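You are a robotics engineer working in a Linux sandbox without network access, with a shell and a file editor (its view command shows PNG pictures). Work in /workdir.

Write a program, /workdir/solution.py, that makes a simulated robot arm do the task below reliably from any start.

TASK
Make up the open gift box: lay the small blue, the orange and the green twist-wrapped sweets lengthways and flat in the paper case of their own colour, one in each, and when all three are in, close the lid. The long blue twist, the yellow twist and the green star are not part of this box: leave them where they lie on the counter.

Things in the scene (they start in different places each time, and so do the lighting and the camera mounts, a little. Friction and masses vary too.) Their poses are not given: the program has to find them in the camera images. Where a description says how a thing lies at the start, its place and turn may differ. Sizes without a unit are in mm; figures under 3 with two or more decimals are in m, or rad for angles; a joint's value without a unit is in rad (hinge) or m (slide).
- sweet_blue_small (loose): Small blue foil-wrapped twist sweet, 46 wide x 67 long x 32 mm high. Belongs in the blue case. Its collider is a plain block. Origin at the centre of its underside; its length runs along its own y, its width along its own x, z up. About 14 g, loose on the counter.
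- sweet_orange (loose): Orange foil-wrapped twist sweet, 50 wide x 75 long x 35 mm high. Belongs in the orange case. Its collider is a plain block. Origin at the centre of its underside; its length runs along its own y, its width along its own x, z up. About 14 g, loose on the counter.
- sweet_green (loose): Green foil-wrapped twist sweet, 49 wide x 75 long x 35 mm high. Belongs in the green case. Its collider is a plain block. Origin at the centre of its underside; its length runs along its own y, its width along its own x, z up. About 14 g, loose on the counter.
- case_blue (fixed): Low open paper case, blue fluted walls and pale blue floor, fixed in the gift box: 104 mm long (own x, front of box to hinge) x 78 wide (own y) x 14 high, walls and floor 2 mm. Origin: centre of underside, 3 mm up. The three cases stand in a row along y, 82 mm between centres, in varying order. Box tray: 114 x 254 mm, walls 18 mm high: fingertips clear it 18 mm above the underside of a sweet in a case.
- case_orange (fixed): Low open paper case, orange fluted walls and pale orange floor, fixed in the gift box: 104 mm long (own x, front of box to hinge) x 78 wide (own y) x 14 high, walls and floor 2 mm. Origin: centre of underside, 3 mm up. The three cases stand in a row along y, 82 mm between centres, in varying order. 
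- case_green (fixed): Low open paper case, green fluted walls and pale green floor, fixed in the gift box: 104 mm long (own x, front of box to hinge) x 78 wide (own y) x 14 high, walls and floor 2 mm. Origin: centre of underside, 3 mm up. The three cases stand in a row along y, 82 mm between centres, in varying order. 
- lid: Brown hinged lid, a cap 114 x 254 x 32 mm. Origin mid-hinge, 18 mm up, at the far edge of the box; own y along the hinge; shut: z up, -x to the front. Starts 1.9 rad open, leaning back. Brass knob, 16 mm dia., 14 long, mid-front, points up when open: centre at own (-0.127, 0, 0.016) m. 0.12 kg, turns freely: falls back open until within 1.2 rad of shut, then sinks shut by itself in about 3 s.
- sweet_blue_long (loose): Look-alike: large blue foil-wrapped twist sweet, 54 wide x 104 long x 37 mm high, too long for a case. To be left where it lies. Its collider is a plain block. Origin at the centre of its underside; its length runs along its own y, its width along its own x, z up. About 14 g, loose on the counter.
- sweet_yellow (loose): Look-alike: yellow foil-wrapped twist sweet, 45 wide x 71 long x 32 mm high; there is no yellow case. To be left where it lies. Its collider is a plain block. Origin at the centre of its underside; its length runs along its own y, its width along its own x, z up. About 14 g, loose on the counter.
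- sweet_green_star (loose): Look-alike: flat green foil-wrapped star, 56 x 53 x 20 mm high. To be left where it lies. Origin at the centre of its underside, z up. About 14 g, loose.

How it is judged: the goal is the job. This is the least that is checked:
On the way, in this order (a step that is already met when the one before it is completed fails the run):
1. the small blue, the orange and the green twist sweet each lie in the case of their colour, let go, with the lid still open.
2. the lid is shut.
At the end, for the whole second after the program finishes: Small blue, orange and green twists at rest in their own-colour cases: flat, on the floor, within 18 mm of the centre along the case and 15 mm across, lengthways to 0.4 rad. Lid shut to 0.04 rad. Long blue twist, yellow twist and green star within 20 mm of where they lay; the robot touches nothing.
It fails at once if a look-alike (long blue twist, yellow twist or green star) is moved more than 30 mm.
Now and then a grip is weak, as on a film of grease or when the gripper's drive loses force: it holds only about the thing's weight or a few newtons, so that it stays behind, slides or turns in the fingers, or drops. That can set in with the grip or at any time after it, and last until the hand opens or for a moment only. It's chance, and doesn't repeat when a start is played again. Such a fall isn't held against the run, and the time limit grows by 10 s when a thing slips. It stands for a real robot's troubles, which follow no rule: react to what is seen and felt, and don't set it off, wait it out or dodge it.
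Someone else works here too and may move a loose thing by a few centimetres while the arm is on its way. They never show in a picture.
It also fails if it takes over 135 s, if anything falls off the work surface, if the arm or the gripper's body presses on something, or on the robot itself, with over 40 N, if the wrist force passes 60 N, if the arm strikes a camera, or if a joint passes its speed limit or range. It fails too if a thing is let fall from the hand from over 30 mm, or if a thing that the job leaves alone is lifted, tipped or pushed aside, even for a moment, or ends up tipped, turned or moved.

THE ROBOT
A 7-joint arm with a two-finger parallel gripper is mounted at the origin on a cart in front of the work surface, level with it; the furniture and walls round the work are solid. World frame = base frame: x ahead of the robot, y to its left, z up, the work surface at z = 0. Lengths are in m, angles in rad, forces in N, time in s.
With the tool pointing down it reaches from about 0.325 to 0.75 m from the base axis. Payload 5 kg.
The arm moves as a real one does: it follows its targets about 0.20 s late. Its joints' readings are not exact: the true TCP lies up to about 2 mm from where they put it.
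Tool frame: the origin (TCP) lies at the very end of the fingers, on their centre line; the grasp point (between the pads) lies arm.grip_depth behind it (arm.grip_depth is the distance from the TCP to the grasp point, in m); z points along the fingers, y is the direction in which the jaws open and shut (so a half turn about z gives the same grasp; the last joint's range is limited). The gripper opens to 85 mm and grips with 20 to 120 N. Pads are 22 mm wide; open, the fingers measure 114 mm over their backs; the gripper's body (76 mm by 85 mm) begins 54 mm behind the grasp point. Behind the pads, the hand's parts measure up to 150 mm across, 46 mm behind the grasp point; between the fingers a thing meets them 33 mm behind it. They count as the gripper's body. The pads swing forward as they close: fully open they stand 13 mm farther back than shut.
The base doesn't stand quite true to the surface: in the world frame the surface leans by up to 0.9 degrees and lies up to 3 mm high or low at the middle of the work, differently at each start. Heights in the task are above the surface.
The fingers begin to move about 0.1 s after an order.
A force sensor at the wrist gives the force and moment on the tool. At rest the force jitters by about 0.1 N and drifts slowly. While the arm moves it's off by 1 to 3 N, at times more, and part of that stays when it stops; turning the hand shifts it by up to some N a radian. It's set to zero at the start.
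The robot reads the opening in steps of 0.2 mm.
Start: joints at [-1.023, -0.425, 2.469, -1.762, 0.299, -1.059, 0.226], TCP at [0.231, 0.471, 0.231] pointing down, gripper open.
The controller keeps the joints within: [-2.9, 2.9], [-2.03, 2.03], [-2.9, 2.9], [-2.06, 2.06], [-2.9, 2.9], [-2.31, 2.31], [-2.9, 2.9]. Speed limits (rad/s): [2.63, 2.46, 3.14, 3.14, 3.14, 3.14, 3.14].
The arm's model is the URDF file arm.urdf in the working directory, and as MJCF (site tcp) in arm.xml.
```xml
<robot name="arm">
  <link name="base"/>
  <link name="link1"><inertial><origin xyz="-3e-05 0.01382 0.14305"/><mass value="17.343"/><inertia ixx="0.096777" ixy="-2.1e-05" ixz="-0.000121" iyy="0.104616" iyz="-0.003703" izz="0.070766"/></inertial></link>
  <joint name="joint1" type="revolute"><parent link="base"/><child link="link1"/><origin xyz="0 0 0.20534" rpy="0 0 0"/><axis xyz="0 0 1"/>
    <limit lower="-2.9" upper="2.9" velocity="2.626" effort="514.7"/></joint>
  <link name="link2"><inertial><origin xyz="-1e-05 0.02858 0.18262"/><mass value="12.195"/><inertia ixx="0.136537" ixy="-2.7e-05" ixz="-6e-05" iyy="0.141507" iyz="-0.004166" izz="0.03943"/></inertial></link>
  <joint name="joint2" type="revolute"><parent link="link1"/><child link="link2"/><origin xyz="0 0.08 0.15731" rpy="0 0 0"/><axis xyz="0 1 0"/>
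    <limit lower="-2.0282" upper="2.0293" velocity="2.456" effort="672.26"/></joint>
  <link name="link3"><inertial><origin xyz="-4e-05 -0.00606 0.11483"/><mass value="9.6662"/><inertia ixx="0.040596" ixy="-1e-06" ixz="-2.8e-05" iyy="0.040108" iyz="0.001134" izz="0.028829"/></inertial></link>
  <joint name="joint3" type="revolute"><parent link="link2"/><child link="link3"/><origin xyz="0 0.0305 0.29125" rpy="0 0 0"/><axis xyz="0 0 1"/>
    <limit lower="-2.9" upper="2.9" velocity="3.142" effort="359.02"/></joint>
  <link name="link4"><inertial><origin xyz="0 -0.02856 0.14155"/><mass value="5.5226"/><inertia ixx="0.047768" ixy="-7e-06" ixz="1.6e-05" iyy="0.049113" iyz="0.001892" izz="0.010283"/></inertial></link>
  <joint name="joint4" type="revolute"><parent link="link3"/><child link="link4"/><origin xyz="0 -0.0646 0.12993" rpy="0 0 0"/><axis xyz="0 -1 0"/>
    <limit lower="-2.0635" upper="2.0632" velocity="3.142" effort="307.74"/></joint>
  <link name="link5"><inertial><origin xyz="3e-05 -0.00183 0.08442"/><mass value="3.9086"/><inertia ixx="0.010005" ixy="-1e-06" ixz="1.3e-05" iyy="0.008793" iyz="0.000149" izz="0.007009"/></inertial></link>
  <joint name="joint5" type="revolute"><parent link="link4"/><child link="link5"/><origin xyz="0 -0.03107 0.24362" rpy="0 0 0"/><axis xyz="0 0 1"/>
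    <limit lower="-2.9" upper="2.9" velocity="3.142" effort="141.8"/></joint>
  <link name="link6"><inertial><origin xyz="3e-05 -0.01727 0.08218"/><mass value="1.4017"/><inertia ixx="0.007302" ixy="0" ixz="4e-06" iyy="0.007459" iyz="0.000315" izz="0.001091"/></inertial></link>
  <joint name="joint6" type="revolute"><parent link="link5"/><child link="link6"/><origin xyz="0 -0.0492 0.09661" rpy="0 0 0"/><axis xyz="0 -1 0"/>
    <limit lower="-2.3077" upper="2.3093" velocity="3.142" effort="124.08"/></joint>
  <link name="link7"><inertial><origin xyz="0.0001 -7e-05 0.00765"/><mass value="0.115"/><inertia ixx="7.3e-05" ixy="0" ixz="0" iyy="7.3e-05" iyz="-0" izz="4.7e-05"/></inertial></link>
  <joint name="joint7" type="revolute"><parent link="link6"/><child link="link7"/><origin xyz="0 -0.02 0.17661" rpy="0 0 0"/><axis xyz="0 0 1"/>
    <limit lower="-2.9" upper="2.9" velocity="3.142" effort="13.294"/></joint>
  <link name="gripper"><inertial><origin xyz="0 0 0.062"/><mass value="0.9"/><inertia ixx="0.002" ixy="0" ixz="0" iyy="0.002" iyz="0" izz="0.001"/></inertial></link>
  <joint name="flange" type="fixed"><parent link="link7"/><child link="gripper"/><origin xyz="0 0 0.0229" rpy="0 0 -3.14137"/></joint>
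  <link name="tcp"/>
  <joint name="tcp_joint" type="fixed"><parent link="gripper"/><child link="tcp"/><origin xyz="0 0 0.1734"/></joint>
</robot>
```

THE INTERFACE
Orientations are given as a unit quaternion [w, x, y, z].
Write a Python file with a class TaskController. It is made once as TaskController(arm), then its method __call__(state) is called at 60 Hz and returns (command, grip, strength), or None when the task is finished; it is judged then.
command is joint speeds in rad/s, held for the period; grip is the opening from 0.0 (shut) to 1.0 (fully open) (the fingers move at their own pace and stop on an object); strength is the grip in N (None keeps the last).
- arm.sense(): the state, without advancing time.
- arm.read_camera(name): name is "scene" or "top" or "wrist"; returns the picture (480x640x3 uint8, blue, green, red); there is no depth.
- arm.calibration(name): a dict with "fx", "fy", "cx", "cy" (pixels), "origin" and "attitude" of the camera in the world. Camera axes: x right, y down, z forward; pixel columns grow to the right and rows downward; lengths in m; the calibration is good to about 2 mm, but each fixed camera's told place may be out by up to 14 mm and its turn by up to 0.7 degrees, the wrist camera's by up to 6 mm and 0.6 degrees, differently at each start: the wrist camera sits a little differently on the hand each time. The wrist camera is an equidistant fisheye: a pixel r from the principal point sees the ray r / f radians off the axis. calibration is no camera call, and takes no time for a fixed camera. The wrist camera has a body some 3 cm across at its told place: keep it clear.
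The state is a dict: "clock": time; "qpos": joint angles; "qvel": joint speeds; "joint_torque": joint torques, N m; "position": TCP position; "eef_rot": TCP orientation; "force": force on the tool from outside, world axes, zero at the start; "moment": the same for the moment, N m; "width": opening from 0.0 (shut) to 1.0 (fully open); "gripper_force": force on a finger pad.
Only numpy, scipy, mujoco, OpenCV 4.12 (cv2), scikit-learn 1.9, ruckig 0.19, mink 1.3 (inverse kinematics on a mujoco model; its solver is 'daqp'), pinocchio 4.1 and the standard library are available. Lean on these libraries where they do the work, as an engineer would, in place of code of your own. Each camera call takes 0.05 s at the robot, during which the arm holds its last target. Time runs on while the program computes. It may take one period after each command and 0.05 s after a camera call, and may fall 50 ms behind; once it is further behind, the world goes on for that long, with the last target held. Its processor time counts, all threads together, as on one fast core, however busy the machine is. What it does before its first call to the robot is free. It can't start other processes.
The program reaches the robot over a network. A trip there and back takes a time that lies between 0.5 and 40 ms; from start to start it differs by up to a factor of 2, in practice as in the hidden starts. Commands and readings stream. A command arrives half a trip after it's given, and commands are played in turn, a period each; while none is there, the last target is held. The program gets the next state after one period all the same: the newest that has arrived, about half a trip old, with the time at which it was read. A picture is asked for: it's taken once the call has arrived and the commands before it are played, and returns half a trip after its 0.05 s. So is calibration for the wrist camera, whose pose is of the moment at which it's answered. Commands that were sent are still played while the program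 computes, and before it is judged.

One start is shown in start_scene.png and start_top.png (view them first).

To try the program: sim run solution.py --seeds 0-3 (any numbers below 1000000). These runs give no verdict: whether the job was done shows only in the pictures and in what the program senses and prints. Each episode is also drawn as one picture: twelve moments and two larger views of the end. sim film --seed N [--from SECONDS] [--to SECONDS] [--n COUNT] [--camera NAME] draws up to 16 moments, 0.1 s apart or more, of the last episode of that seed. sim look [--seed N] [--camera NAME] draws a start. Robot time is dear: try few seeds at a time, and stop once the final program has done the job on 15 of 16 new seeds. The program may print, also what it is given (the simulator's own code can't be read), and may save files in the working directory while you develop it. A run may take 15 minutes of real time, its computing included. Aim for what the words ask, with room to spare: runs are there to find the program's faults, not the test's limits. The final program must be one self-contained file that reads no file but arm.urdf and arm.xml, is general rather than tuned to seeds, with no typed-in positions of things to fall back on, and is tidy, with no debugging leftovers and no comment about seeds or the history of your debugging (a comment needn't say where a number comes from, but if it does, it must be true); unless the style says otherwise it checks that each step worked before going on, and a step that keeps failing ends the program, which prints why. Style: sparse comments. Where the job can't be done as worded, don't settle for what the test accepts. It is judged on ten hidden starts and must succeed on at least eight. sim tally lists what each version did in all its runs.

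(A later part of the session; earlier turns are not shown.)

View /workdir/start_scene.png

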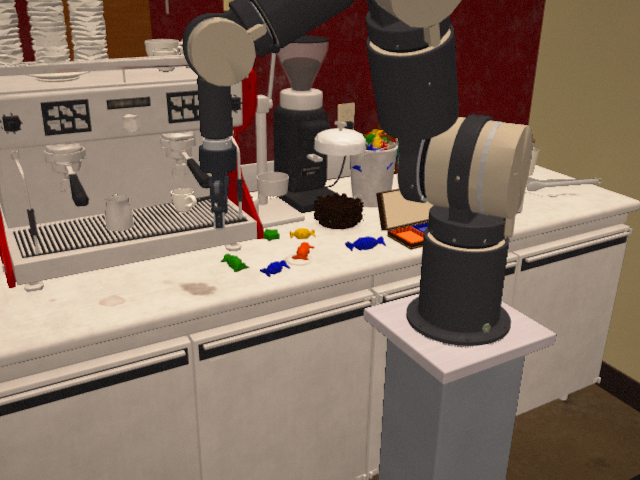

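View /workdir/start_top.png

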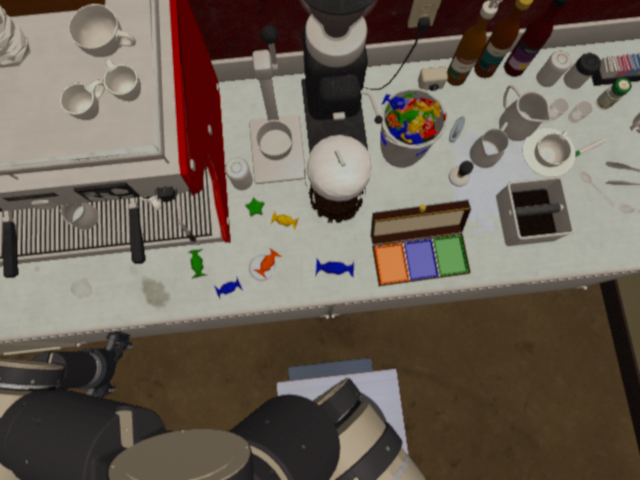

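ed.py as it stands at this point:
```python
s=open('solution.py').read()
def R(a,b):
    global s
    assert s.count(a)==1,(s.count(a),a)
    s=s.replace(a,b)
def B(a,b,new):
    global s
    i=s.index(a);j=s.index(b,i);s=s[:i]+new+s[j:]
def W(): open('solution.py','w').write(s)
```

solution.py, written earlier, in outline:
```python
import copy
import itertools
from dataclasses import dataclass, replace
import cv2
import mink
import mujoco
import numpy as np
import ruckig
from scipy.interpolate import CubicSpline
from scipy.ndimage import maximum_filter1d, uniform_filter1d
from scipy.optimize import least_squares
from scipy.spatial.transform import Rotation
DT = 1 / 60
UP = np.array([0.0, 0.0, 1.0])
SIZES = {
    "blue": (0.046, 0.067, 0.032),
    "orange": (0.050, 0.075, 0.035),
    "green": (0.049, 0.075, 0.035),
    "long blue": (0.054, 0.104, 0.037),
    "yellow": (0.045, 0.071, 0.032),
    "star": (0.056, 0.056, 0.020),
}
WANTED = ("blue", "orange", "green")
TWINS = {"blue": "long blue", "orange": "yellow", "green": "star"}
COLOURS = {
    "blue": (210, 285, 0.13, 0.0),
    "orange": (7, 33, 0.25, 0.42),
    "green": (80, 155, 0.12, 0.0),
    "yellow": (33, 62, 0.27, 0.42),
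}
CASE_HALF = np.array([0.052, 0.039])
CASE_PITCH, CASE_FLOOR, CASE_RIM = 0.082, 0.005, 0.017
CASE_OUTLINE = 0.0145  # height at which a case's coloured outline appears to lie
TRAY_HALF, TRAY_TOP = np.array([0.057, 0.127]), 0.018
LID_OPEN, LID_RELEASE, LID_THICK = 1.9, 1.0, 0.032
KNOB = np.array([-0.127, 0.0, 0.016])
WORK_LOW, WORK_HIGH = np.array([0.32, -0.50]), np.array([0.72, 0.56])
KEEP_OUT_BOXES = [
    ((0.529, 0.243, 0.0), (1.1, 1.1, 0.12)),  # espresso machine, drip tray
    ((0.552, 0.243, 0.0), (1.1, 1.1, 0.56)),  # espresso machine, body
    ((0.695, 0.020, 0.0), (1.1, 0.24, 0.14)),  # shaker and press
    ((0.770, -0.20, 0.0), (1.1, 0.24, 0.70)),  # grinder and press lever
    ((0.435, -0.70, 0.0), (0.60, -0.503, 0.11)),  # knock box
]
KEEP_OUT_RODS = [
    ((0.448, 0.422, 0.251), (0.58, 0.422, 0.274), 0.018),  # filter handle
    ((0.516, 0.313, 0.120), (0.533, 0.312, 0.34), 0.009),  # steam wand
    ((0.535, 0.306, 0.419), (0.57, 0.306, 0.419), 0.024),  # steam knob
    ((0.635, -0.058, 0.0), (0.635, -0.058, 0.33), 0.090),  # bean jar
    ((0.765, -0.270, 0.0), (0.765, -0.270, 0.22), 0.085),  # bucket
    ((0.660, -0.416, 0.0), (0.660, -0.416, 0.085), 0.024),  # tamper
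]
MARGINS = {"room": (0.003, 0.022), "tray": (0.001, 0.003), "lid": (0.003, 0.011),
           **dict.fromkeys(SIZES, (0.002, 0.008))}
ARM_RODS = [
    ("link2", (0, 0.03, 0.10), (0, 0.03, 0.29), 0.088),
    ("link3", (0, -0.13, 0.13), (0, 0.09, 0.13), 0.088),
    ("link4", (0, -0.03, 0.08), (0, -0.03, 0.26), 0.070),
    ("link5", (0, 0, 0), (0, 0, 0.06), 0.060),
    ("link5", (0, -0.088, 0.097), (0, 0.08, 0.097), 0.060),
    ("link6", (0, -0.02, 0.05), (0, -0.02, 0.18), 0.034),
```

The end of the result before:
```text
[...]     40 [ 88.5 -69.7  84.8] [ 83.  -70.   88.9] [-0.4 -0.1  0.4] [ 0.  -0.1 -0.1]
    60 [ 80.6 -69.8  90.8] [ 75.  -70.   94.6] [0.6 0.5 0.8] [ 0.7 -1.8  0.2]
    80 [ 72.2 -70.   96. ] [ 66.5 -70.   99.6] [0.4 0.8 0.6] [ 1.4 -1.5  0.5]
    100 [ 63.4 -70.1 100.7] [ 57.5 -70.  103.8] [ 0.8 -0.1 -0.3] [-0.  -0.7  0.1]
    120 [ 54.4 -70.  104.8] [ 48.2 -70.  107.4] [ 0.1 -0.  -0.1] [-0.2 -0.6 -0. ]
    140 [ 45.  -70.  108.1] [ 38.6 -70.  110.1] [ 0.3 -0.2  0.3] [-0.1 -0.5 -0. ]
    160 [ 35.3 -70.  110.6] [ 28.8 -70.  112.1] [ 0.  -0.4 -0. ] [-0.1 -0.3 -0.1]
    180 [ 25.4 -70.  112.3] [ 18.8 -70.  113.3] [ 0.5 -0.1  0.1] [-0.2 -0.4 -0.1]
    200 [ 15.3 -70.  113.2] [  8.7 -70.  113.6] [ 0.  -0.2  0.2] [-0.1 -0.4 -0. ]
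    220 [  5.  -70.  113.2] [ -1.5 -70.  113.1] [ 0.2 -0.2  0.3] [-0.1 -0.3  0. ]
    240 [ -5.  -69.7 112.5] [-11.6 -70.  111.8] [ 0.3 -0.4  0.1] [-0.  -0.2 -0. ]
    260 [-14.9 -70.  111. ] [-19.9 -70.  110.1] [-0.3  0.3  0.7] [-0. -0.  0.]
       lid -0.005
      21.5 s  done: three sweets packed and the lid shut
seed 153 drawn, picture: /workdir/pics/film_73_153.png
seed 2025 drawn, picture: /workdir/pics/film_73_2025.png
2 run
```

```bash
cd /workdir && awk 'length>105' solution.py; md5sum solution.py; sim run solution.py --seeds 3000-3003
```

```text
59fd103dbddc8a72af635e050217e83f  solution.py
seed 3000: ran (73.19 s, 1.59 s of it while the program computed)
  peaks (forces smoothed over 0.04 s; joint_speed as a share of its limit): {'wrist_N': 10.09, 'joint_speed': 0.68}; upsets: ['sweet_blue_small was moved 17 mm at 4.6 s']
  printed:
      25.8 s  the blue sweet is in its case
      42.7 s  the orange sweet is in its case
      59.5 s  the green sweet is in its case
      71.5 s  done: three sweets packed and the lid shut
seed 3001: ran (72.93 s, 2.06 s of it while the program computed)
  peaks (forces smoothed over 0.04 s; joint_speed as a share of its limit): {'wrist_N': 15.44, 'joint_speed': 0.68}
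  printed:
      25.9 s  the green sweet is in its case
      43.3 s  the orange sweet is in its case
      59.4 s  the blue sweet is in its case
      71.2 s  done: three sweets packed and the lid shut
seed 3002: ran (73.74 s, 1.48 s of it while the program computed)
  peaks (forces smoothed over 0.04 s; joint_speed as a share of its limit): {'wrist_N': 15.03, 'joint_speed': 0.67}
  printed:
      25.7 s  the blue sweet is in its case
      43.3 s  the green sweet is in its case
      59.8 s  the orange sweet is in its case
      72.1 s  done: three sweets packed and the lid shut
seed 3003: stopped at 10.38 s: the program stopped with an error, or used up its computing time (10.38 s, 0.06 s of it while the program computed)
  peaks (forces smoothed over 0.04 s; joint_speed as a share of its limit): {'wrist_N': 1.23, 'joint_speed': 0.67}
  printed:
    Traceback (most recent call last):
      File "/workdir/solution.py", line 666, in __call__
        target = next(self.job)
      File "/workdir/solution.py", line 1191, in run
        yield from self.survey(0.2)
      File "/workdir/solution.py", line 835, in survey
        self.calibrate(views)
        ~~~~~~~~~~~~~~^^^^^^^
      File "/workdir/solution.py", line 838, in calibrate
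        known = self.mount, self.box, pad_outline(views), views[0].gap
                                      ~~~~~~~~~~~^^^^^^^
      File "/workdir/solution.py", line 380, in pad_outline
        edge[i] = np.interp(-(black + row[k - 4]) / 2, -row[k - 4:k + 2], range(k - 4, k + 2))
                  ~~~~~~~~~^^^^^^^^^^^^^^^^^^^^^^^^^^^^^^^^^^^^^^^^^^^^^^^^^^^^^^^^^^^^^^^^^^^
    ValueError: fp and xp are not of the same length.
seed 3000 drawn, picture: /workdir/pics/film_77_3000.png
seed 3001 drawn, picture: /workdir/pics/film_77_3001.png
seed 3002 drawn, picture: /workdir/pics/film_77_3002.png
seed 3003 drawn, picture: /workdir/pics/film_77_3003.png
4 run
```

```bash
cd /workdir && python - <<'E'
from ed import *
R("if k > 4 and row[k - 4]","if 4 < k < len(row) - 1 and row[k - 4]")
W()
E
cat > t20.py <<'E'
from solution import *
import pickle,glob,traceback,collections
from multiprocessing import Pool
F=glob.glob('d/r_*')+glob.glob('old/r_*')
def one(k):
    r=np.random.default_rng(k);D=pickle.load(open(F[k%len(F)],'rb'));c=TaskController(None);c.lens=D['lens']
    c.mount=(D['mount'][0]+r.uniform(-.005,.005,3),Rotation.from_rotvec(r.uniform(-.008,.008,3)).as_matrix()@D['mount'][1])
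    c.box=Box(**D['box']);true=c.box.origin.copy();c.box.origin=true+[*r.uniform(-.018,.018,2),0];g=r.uniform(.75,1.25)*r.uniform(.94,1.06,3)
    V=[View(np.clip(im*g+r.normal(0,3,im.shape),0,255).astype('u1'),c.lens,h,gap).mounted(c.mount) for t,im,h,gap in D['views']]
    try:
        c.calibrate(V[:5]);c.handled=set(WANTED)
        for v in V[5::2]:
            v=v.mounted(c.mount);a=np.array([r.uniform(.33,.7),r.uniform(-.45,.5),.02]);c.note(v,c.spot(v,a,r.choice([.08,.15,.25])))
        return 'ok',np.linalg.norm(c.box.origin-true)
    except Retry as e: return str(e),0
    except Exception: return traceback.format_exc()[-300:],0
if __name__=='__main__':
    R=Pool(4).map(one,range(260));print(collections.Counter(a for a,b in R));print(np.percentile([b for a,b in R],[50,95,100]))
E
OMP_NUM_THREADS=1 OPENBLAS_NUM_THREADS=1 python t20.py
```

```text
Counter({'ok': 257, 'the wrist camera does not show both pads': 3})
[0.00026275 0.00063768 0.00185218]
```

```bash
cd /workdir && sed -i "s/except Retry as e: return str(e),0/except Retry as e: print(F[k%len(F)],g,c.mount[0]-D['mount'][0]);return str(e),0/" t20.py; OMP_NUM_THREADS=1 OPENBLAS_NUM_THREADS=1 python t20.py; python - <<'E'
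from solution import *
import pickle,glob
for f in glob.glob('d/r_*')+glob.glob('old/r_*'):
    D=pickle.load(open(f,'rb'));L=D['lens'];h=D['views'][0][2]
    V=[View(im,L,h,gap).mounted(D['mount']) for t,im,h,gap in D['views'][:5]];s=pad_outline(V)[1];print(f,(s<0).sum(),(s>0).sum())
E
```

```text
old/r_0.2131_-0.0216.pkl [0.77037868 0.78013895 0.77286347] [0.00080372 0.00026852 0.00364962]
old/r_0.2131_-0.0216.pkl [0.79026036 0.83841212 0.84803767] [-0.00214955  0.00083833  0.00186539]
old/r_0.2131_-0.0216.pkl [0.78305499 0.7686907  0.79347967] [ 0.00332252  0.00370646 -0.00281638]
Counter({'ok': 257, 'the wrist camera does not show both pads': 3})
[0.00026275 0.00063768 0.00185218]
d/r_0.2408_0.0236.pkl 20 20
d/r_0.2302_0.0048.pkl 20 20
d/r_0.2352_0.0126.pkl 20 20
d/r_0.2264_0.0178.pkl 20 20
d/r_0.2155_0.0266.pkl 17 20
d/r_0.2358_0.0157.pkl 20 20
d/r_0.2237_0.0384.pkl 20 20
d/r_0.2626_-0.0199.pkl 20 20
d/r_0.2310_-0.0044.pkl 20 19
old/r_0.2208_0.0036.pkl 20 20
old/r_0.2155_0.0266.pkl 17 20
old/r_0.2237_0.0384.pkl 20 20
old/r_0.2237_0.0093.pkl 20 20
old/r_0.2131_-0.0216.pkl 20 20
```

```bash
cd /workdir && md5sum solution.py; sim run solution.py --seeds 3003-3007 | tee f1.txt
```

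```text
2c6f8421b238ea3db6fca45e27e6d570  solution.py
seed 3003: ran (74.72 s, 1.93 s of it while the program computed)
  peaks (forces smoothed over 0.04 s; joint_speed as a share of its limit): {'wrist_N': 19.68, 'joint_speed': 0.68}
  printed:
      25.6 s  the orange sweet is in its case
      41.9 s  the blue sweet is in its case
      59.5 s  the green sweet is in its case
      73.0 s  done: three sweets packed and the lid shut
seed 3004: stopped at 135.01 s: out of time (135.01 s, 2.14 s of it while the program computed)
  peaks (forces smoothed over 0.04 s; joint_speed as a share of its limit): {'wrist_N': 30.41, 'joint_speed': 0.66}
  printed:
      26.2 s  the blue sweet is in its case
      45.4 s  the orange sweet is in its case
      53.6 s  green sweet: the hand met something
      82.1 s  green sweet: the hand met something
     110.7 s  green sweet: the hand met something
seed 3005: ran (75.01 s, 1.88 s of it while the program computed)
  peaks (forces smoothed over 0.04 s; joint_speed as a share of its limit): {'wrist_N': 6.38, 'joint_speed': 0.69}; upsets: ['sweet_blue_small was moved 35 mm at 6.1 s']
  printed:
      28.7 s  the blue sweet is in its case
      43.4 s  the orange sweet is in its case
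      60.5 s  the green sweet is in its case
      73.3 s  done: three sweets packed and the lid shut
seed 3006: ran (71.38 s, 1.79 s of it while the program computed)
  peaks (forces smoothed over 0.04 s; joint_speed as a share of its limit): {'wrist_N': 14.33, 'joint_speed': 0.68}; upsets: ['sweet_blue_small was moved 27 mm at 4.3 s']
  printed:
      24.5 s  the green sweet is in its case
      41.4 s  the orange sweet is in its case
      57.6 s  the blue sweet is in its case
      69.7 s  done: three sweets packed and the lid shut
seed 3007: ran (77.05 s, 1.86 s of it while the program computed)
  peaks (forces smoothed over 0.04 s; joint_speed as a share of its limit): {'wrist_N': 15.0, 'joint_speed': 0.69}; upsets: ['sweet_blue_small was moved 22 mm at 29.6 s']
  printed:
      26.0 s  the orange sweet is in its case
      41.5 s  the green sweet is in its case
      45.0 s  blue sweet: it is not where it was seen
      63.1 s  the blue sweet is in its case
      75.4 s  done: three sweets packed and the lid shut
seed 3003 drawn, picture: /workdir/pics/film_82_3003.png
seed 3004 drawn, picture: /workdir/pics/film_82_3004.png
seed 3005 drawn, picture: /workdir/pics/film_82_3005.png
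seed 3006 drawn, picture: /workdir/pics/film_82_3006.png
seed 3007 drawn, picture: /workdir/pics/film_82_3007.png
5 run
```

```bash
cd /workdir && sim film --seed 3004 --from 49.5 --to 55 --n 12 --camera wrist; sim film --seed 3004 --from 0 --to 53.6 --n 2 --camera top; sim film --seed 3007 --from 44.6 --to 47 --n 2 --camera wrist; python - <<'E'
import cv2,glob,os,numpy as np
f=sorted(glob.glob('pics/part_*_300[47].png'),key=os.path.getmtime)[-3:]
cv2.imwrite('m.png',np.vstack([cv2.imread(x) for x in f]))
E
```

View /workdir/m.png

```text
picture: /workdir/pics/part_53_3004.png
picture: /workdir/pics/part_54_3004.png
picture: /workdir/pics/part_55_3007.png
```

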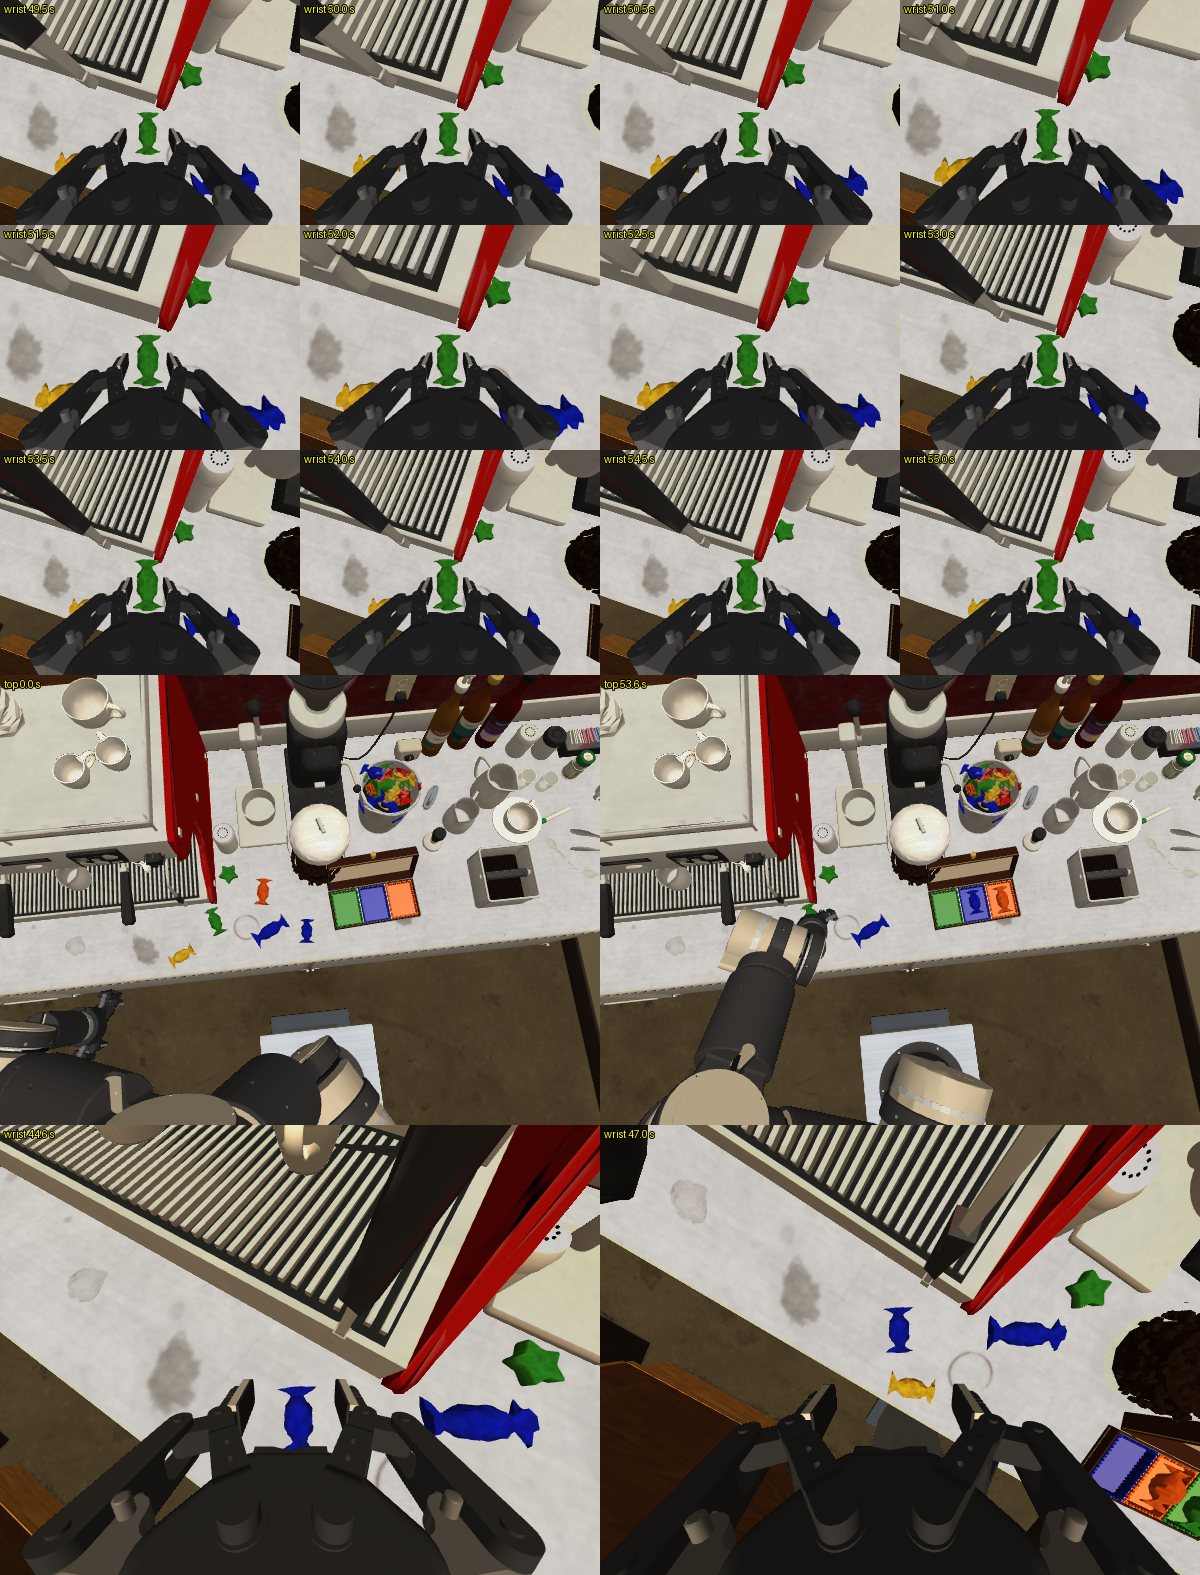

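```bash
cd /workdir && cat > one.py <<'E'

_B4 = TaskController
class TaskController(_B4):
    def run(s):
        yield from s.overview(); yield from s.unfold(); yield from s.survey(.2)
        try: yield from s.pick('green')
        except Retry as e: s.say(str(e))
        print(s.sweets['green']); yield from s.hold(.3); yield from s.snap(); s.dump()
E
cat solution.py dev.py one.py > run_one.py; sim run run_one.py --seeds 3004; f=$(ls -t d/r_* | head -1); python - $f <<'E'
from solution import *
import pickle,sys
np.set_printoptions(precision=3,suppress=True,linewidth=190)
D=pickle.load(open(sys.argv[1],'rb'));L=D['log'];P=Planner();print(D['mount'][0],D['surface'])
for r in L[-75::3]:
    p,R=P.pose(r[10:17]);print(f'{r[0]:.2f}',p,'x',R[:,0],'z',R[:,2],'F',r[4:7].round(1),'M',r[24:27].round(2),r[7:9],'cam',p+R@D['mount'][0])
E
```

```text
seed 3004: ran (20.12 s, 0.56 s of it while the program computed)
  peaks (forces smoothed over 0.04 s; joint_speed as a share of its limit): {'wrist_N': 2.05, 'joint_speed': 0.66}
  printed:
      10.3 s  surface [ 0.0026  0.     -0.0056] mount [ 0.076   0.0024 -0.1403] box [ 0.4881 -0.2107  0.0038] 0.058 ['star', 'orange', 'blue', 'yellow', 'green', 'long blue']
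    LOG d/r_0.2409_0.0425.pkl
      18.1 s  picked green [0.4837 0.2569 0.0187] 0.30 (2, 0.45, 0, 0.016, 0.017) w 0.0481
    Sweet(centre=array([0.4837, 0.2569, 0.0187]), yaw=np.float64(-2.8399768975767317), whole=True)
seed 3004 drawn, picture: /workdir/pics/film_83_3004.png
1 run
[ 0.076  0.002 -0.14 ] [ 0.003  0.    -0.006]
17.51 [0.487 0.257 0.022] x [0.861 0.268 0.433] z [ 0.414  0.126 -0.901] F [ 0.2  0.2 -0.4] M [-0.11  0.31 -0.01] [ 0.048 20.783] cam [0.496 0.257 0.181]
17.56 [0.487 0.256 0.024] x [0.861 0.268 0.432] z [ 0.414  0.125 -0.902] F [ 0.   0.2 -0.2] M [-0.09  0.31 -0.01] [ 0.048 20.78 ] cam [0.495 0.257 0.183]
17.61 [0.487 0.256 0.027] x [0.861 0.269 0.432] z [ 0.413  0.125 -0.902] F [-0.3 -0.3 -0.8] M [-0.11  0.3  -0.  ] [ 0.048 20.778] cam [0.495 0.257 0.186]
17.66 [0.487 0.256 0.031] x [0.861 0.269 0.432] z [ 0.413  0.125 -0.902] F [ 0.1 -0.8 -0.8] M [-0.1  0.3  0. ] [ 0.048 20.778] cam [0.495 0.257 0.19 ]
17.71 [0.487 0.257 0.036] x [0.861 0.268 0.432] z [ 0.414  0.126 -0.902] F [-0.4  0.9 -0.2] M [-0.09  0.31 -0.01] [ 0.048 20.778] cam [0.495 0.257 0.195]
17.76 [0.487 0.257 0.041] x [0.861 0.268 0.433] z [ 0.414  0.126 -0.902] F [-0.5  0.2 -0.1] M [-0.09  0.29 -0.  ] [ 0.048 20.778] cam [0.495 0.257 0.201]
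17.81 [0.487 0.257 0.047] x [0.861 0.268 0.433] z [ 0.414  0.127 -0.901] F [-1.  -0.2 -0.5] M [-0.1  0.3  0. ] [ 0.048 20.778] cam [0.495 0.257 0.207]
17.86 [0.487 0.258 0.053] x [0.86  0.267 0.434] z [ 0.415  0.129 -0.901] F [ 0.5 -0.1  0.6] M [-0.09  0.3   0.  ] [ 0.048 20.778] cam [0.495 0.258 0.213]
17.91 [0.488 0.258 0.06 ] x [0.86  0.267 0.435] z [ 0.415  0.13  -0.9  ] F [ 0.3 -0.4  0.8] M [-0.09  0.28  0.  ] [ 0.048 20.778] cam [0.495 0.258 0.219]
17.96 [0.488 0.259 0.065] x [0.86  0.267 0.436] z [ 0.416  0.131 -0.9  ] F [ 0.3 -0.9 -0.3] M [-0.1  0.3 -0. ] [ 0.048 20.778] cam [0.495 0.258 0.225]
18.01 [0.488 0.259 0.071] x [0.859 0.267 0.437] z [ 0.416  0.132 -0.9  ] F [ 0.2 -0.2  0.5] M [-0.1   0.27  0.01] [ 0.048 20.78 ] cam [0.495 0.259 0.23 ]
18.06 [0.488 0.26  0.075] x [0.859 0.267 0.437] z [ 0.417  0.133 -0.899] F [-0.3  0.6  0.6] M [-0.1   0.28 -0.  ] [ 0.048 20.781] cam [0.495 0.259 0.235]
18.11 [0.488 0.26  0.079] x [0.859 0.266 0.438] z [ 0.417  0.134 -0.899] F [0.3 0.2 1. ] M [-0.09  0.29  0.  ] [ 0.048 20.781] cam [0.495 0.259 0.238]
18.16 [0.488 0.26  0.081] x [0.858 0.266 0.438] z [ 0.417  0.135 -0.899] F [ 0.5 -0.2  0.5] M [-0.09  0.29 -0.  ] [ 0.048 20.781] cam [0.495 0.259 0.241]
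18.21 [0.488 0.26  0.083] x [0.858 0.266 0.438] z [ 0.417  0.134 -0.899] F [-0.2  0.1 -0.1] M [-0.09  0.28  0.01] [ 0.048 20.781] cam [0.496 0.259 0.242]
18.26 [0.488 0.259 0.083] x [0.859 0.267 0.437] z [ 0.417  0.133 -0.899] F [ 0.3 -0.1 -0.3] M [-0.1   0.29  0.  ] [ 0.048 20.781] cam [0.496 0.259 0.242]
18.31 [0.488 0.259 0.083] x [0.859 0.267 0.436] z [ 0.416  0.131 -0.9  ] F [-0.4 -0.1 -0.1] M [-0.1   0.29  0.01] [ 0.048 20.78 ] cam [0.496 0.258 0.242]
18.36 [0.488 0.258 0.082] x [0.86  0.267 0.435] z [ 0.415  0.129 -0.9  ] F [-0.1 -0.  -0.2] M [-0.1  0.3  0. ] [ 0.048 20.78 ] cam [0.496 0.258 0.242]
18.41 [0.488 0.258 0.082] x [0.86  0.268 0.434] z [ 0.415  0.128 -0.901] F [-0.7  0.  -0.6] M [-0.09  0.3  -0.  ] [ 0.048 20.78 ] cam [0.495 0.258 0.241]
18.46 [0.487 0.257 0.081] x [0.86  0.268 0.433] z [ 0.414  0.127 -0.901] F [-0.3  0.2 -0.2] M [-0.1  0.3 -0. ] [ 0.048 20.779] cam [0.495 0.258 0.241]
18.51 [0.487 0.257 0.081] x [0.86  0.268 0.433] z [ 0.414  0.126 -0.901] F [-0.2 -0.1 -0.4] M [-0.09  0.29 -0.  ] [ 0.048 20.779] cam [0.495 0.258 0.241]
18.56 [0.487 0.257 0.081] x [0.86  0.268 0.433] z [ 0.414  0.126 -0.901] F [-0.5 -0.  -0.2] M [-0.08  0.3   0.  ] [ 0.048 20.779] cam [0.496 0.258 0.241]
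18.61 [0.488 0.257 0.082] x [0.86  0.268 0.433] z [ 0.414  0.126 -0.901] F [-0.2  0.3 -0.2] M [-0.1  0.3  0. ] [ 0.048 20.779] cam [0.496 0.258 0.241]
18.66 [0.488 0.257 0.082] x [0.86  0.268 0.433] z [ 0.415  0.127 -0.901] F [-0.4  0.1 -0.7] M [-0.1   0.29 -0.01] [ 0.048 20.78 ] cam [0.496 0.258 0.241]
18.71 [0.488 0.257 0.082] x [0.86  0.268 0.434] z [ 0.415  0.127 -0.901] F [-0.3 -0.  -0.6] M [-0.09  0.3   0.  ] [ 0.048 20.78 ] cam [0.496 0.258 0.241]
```

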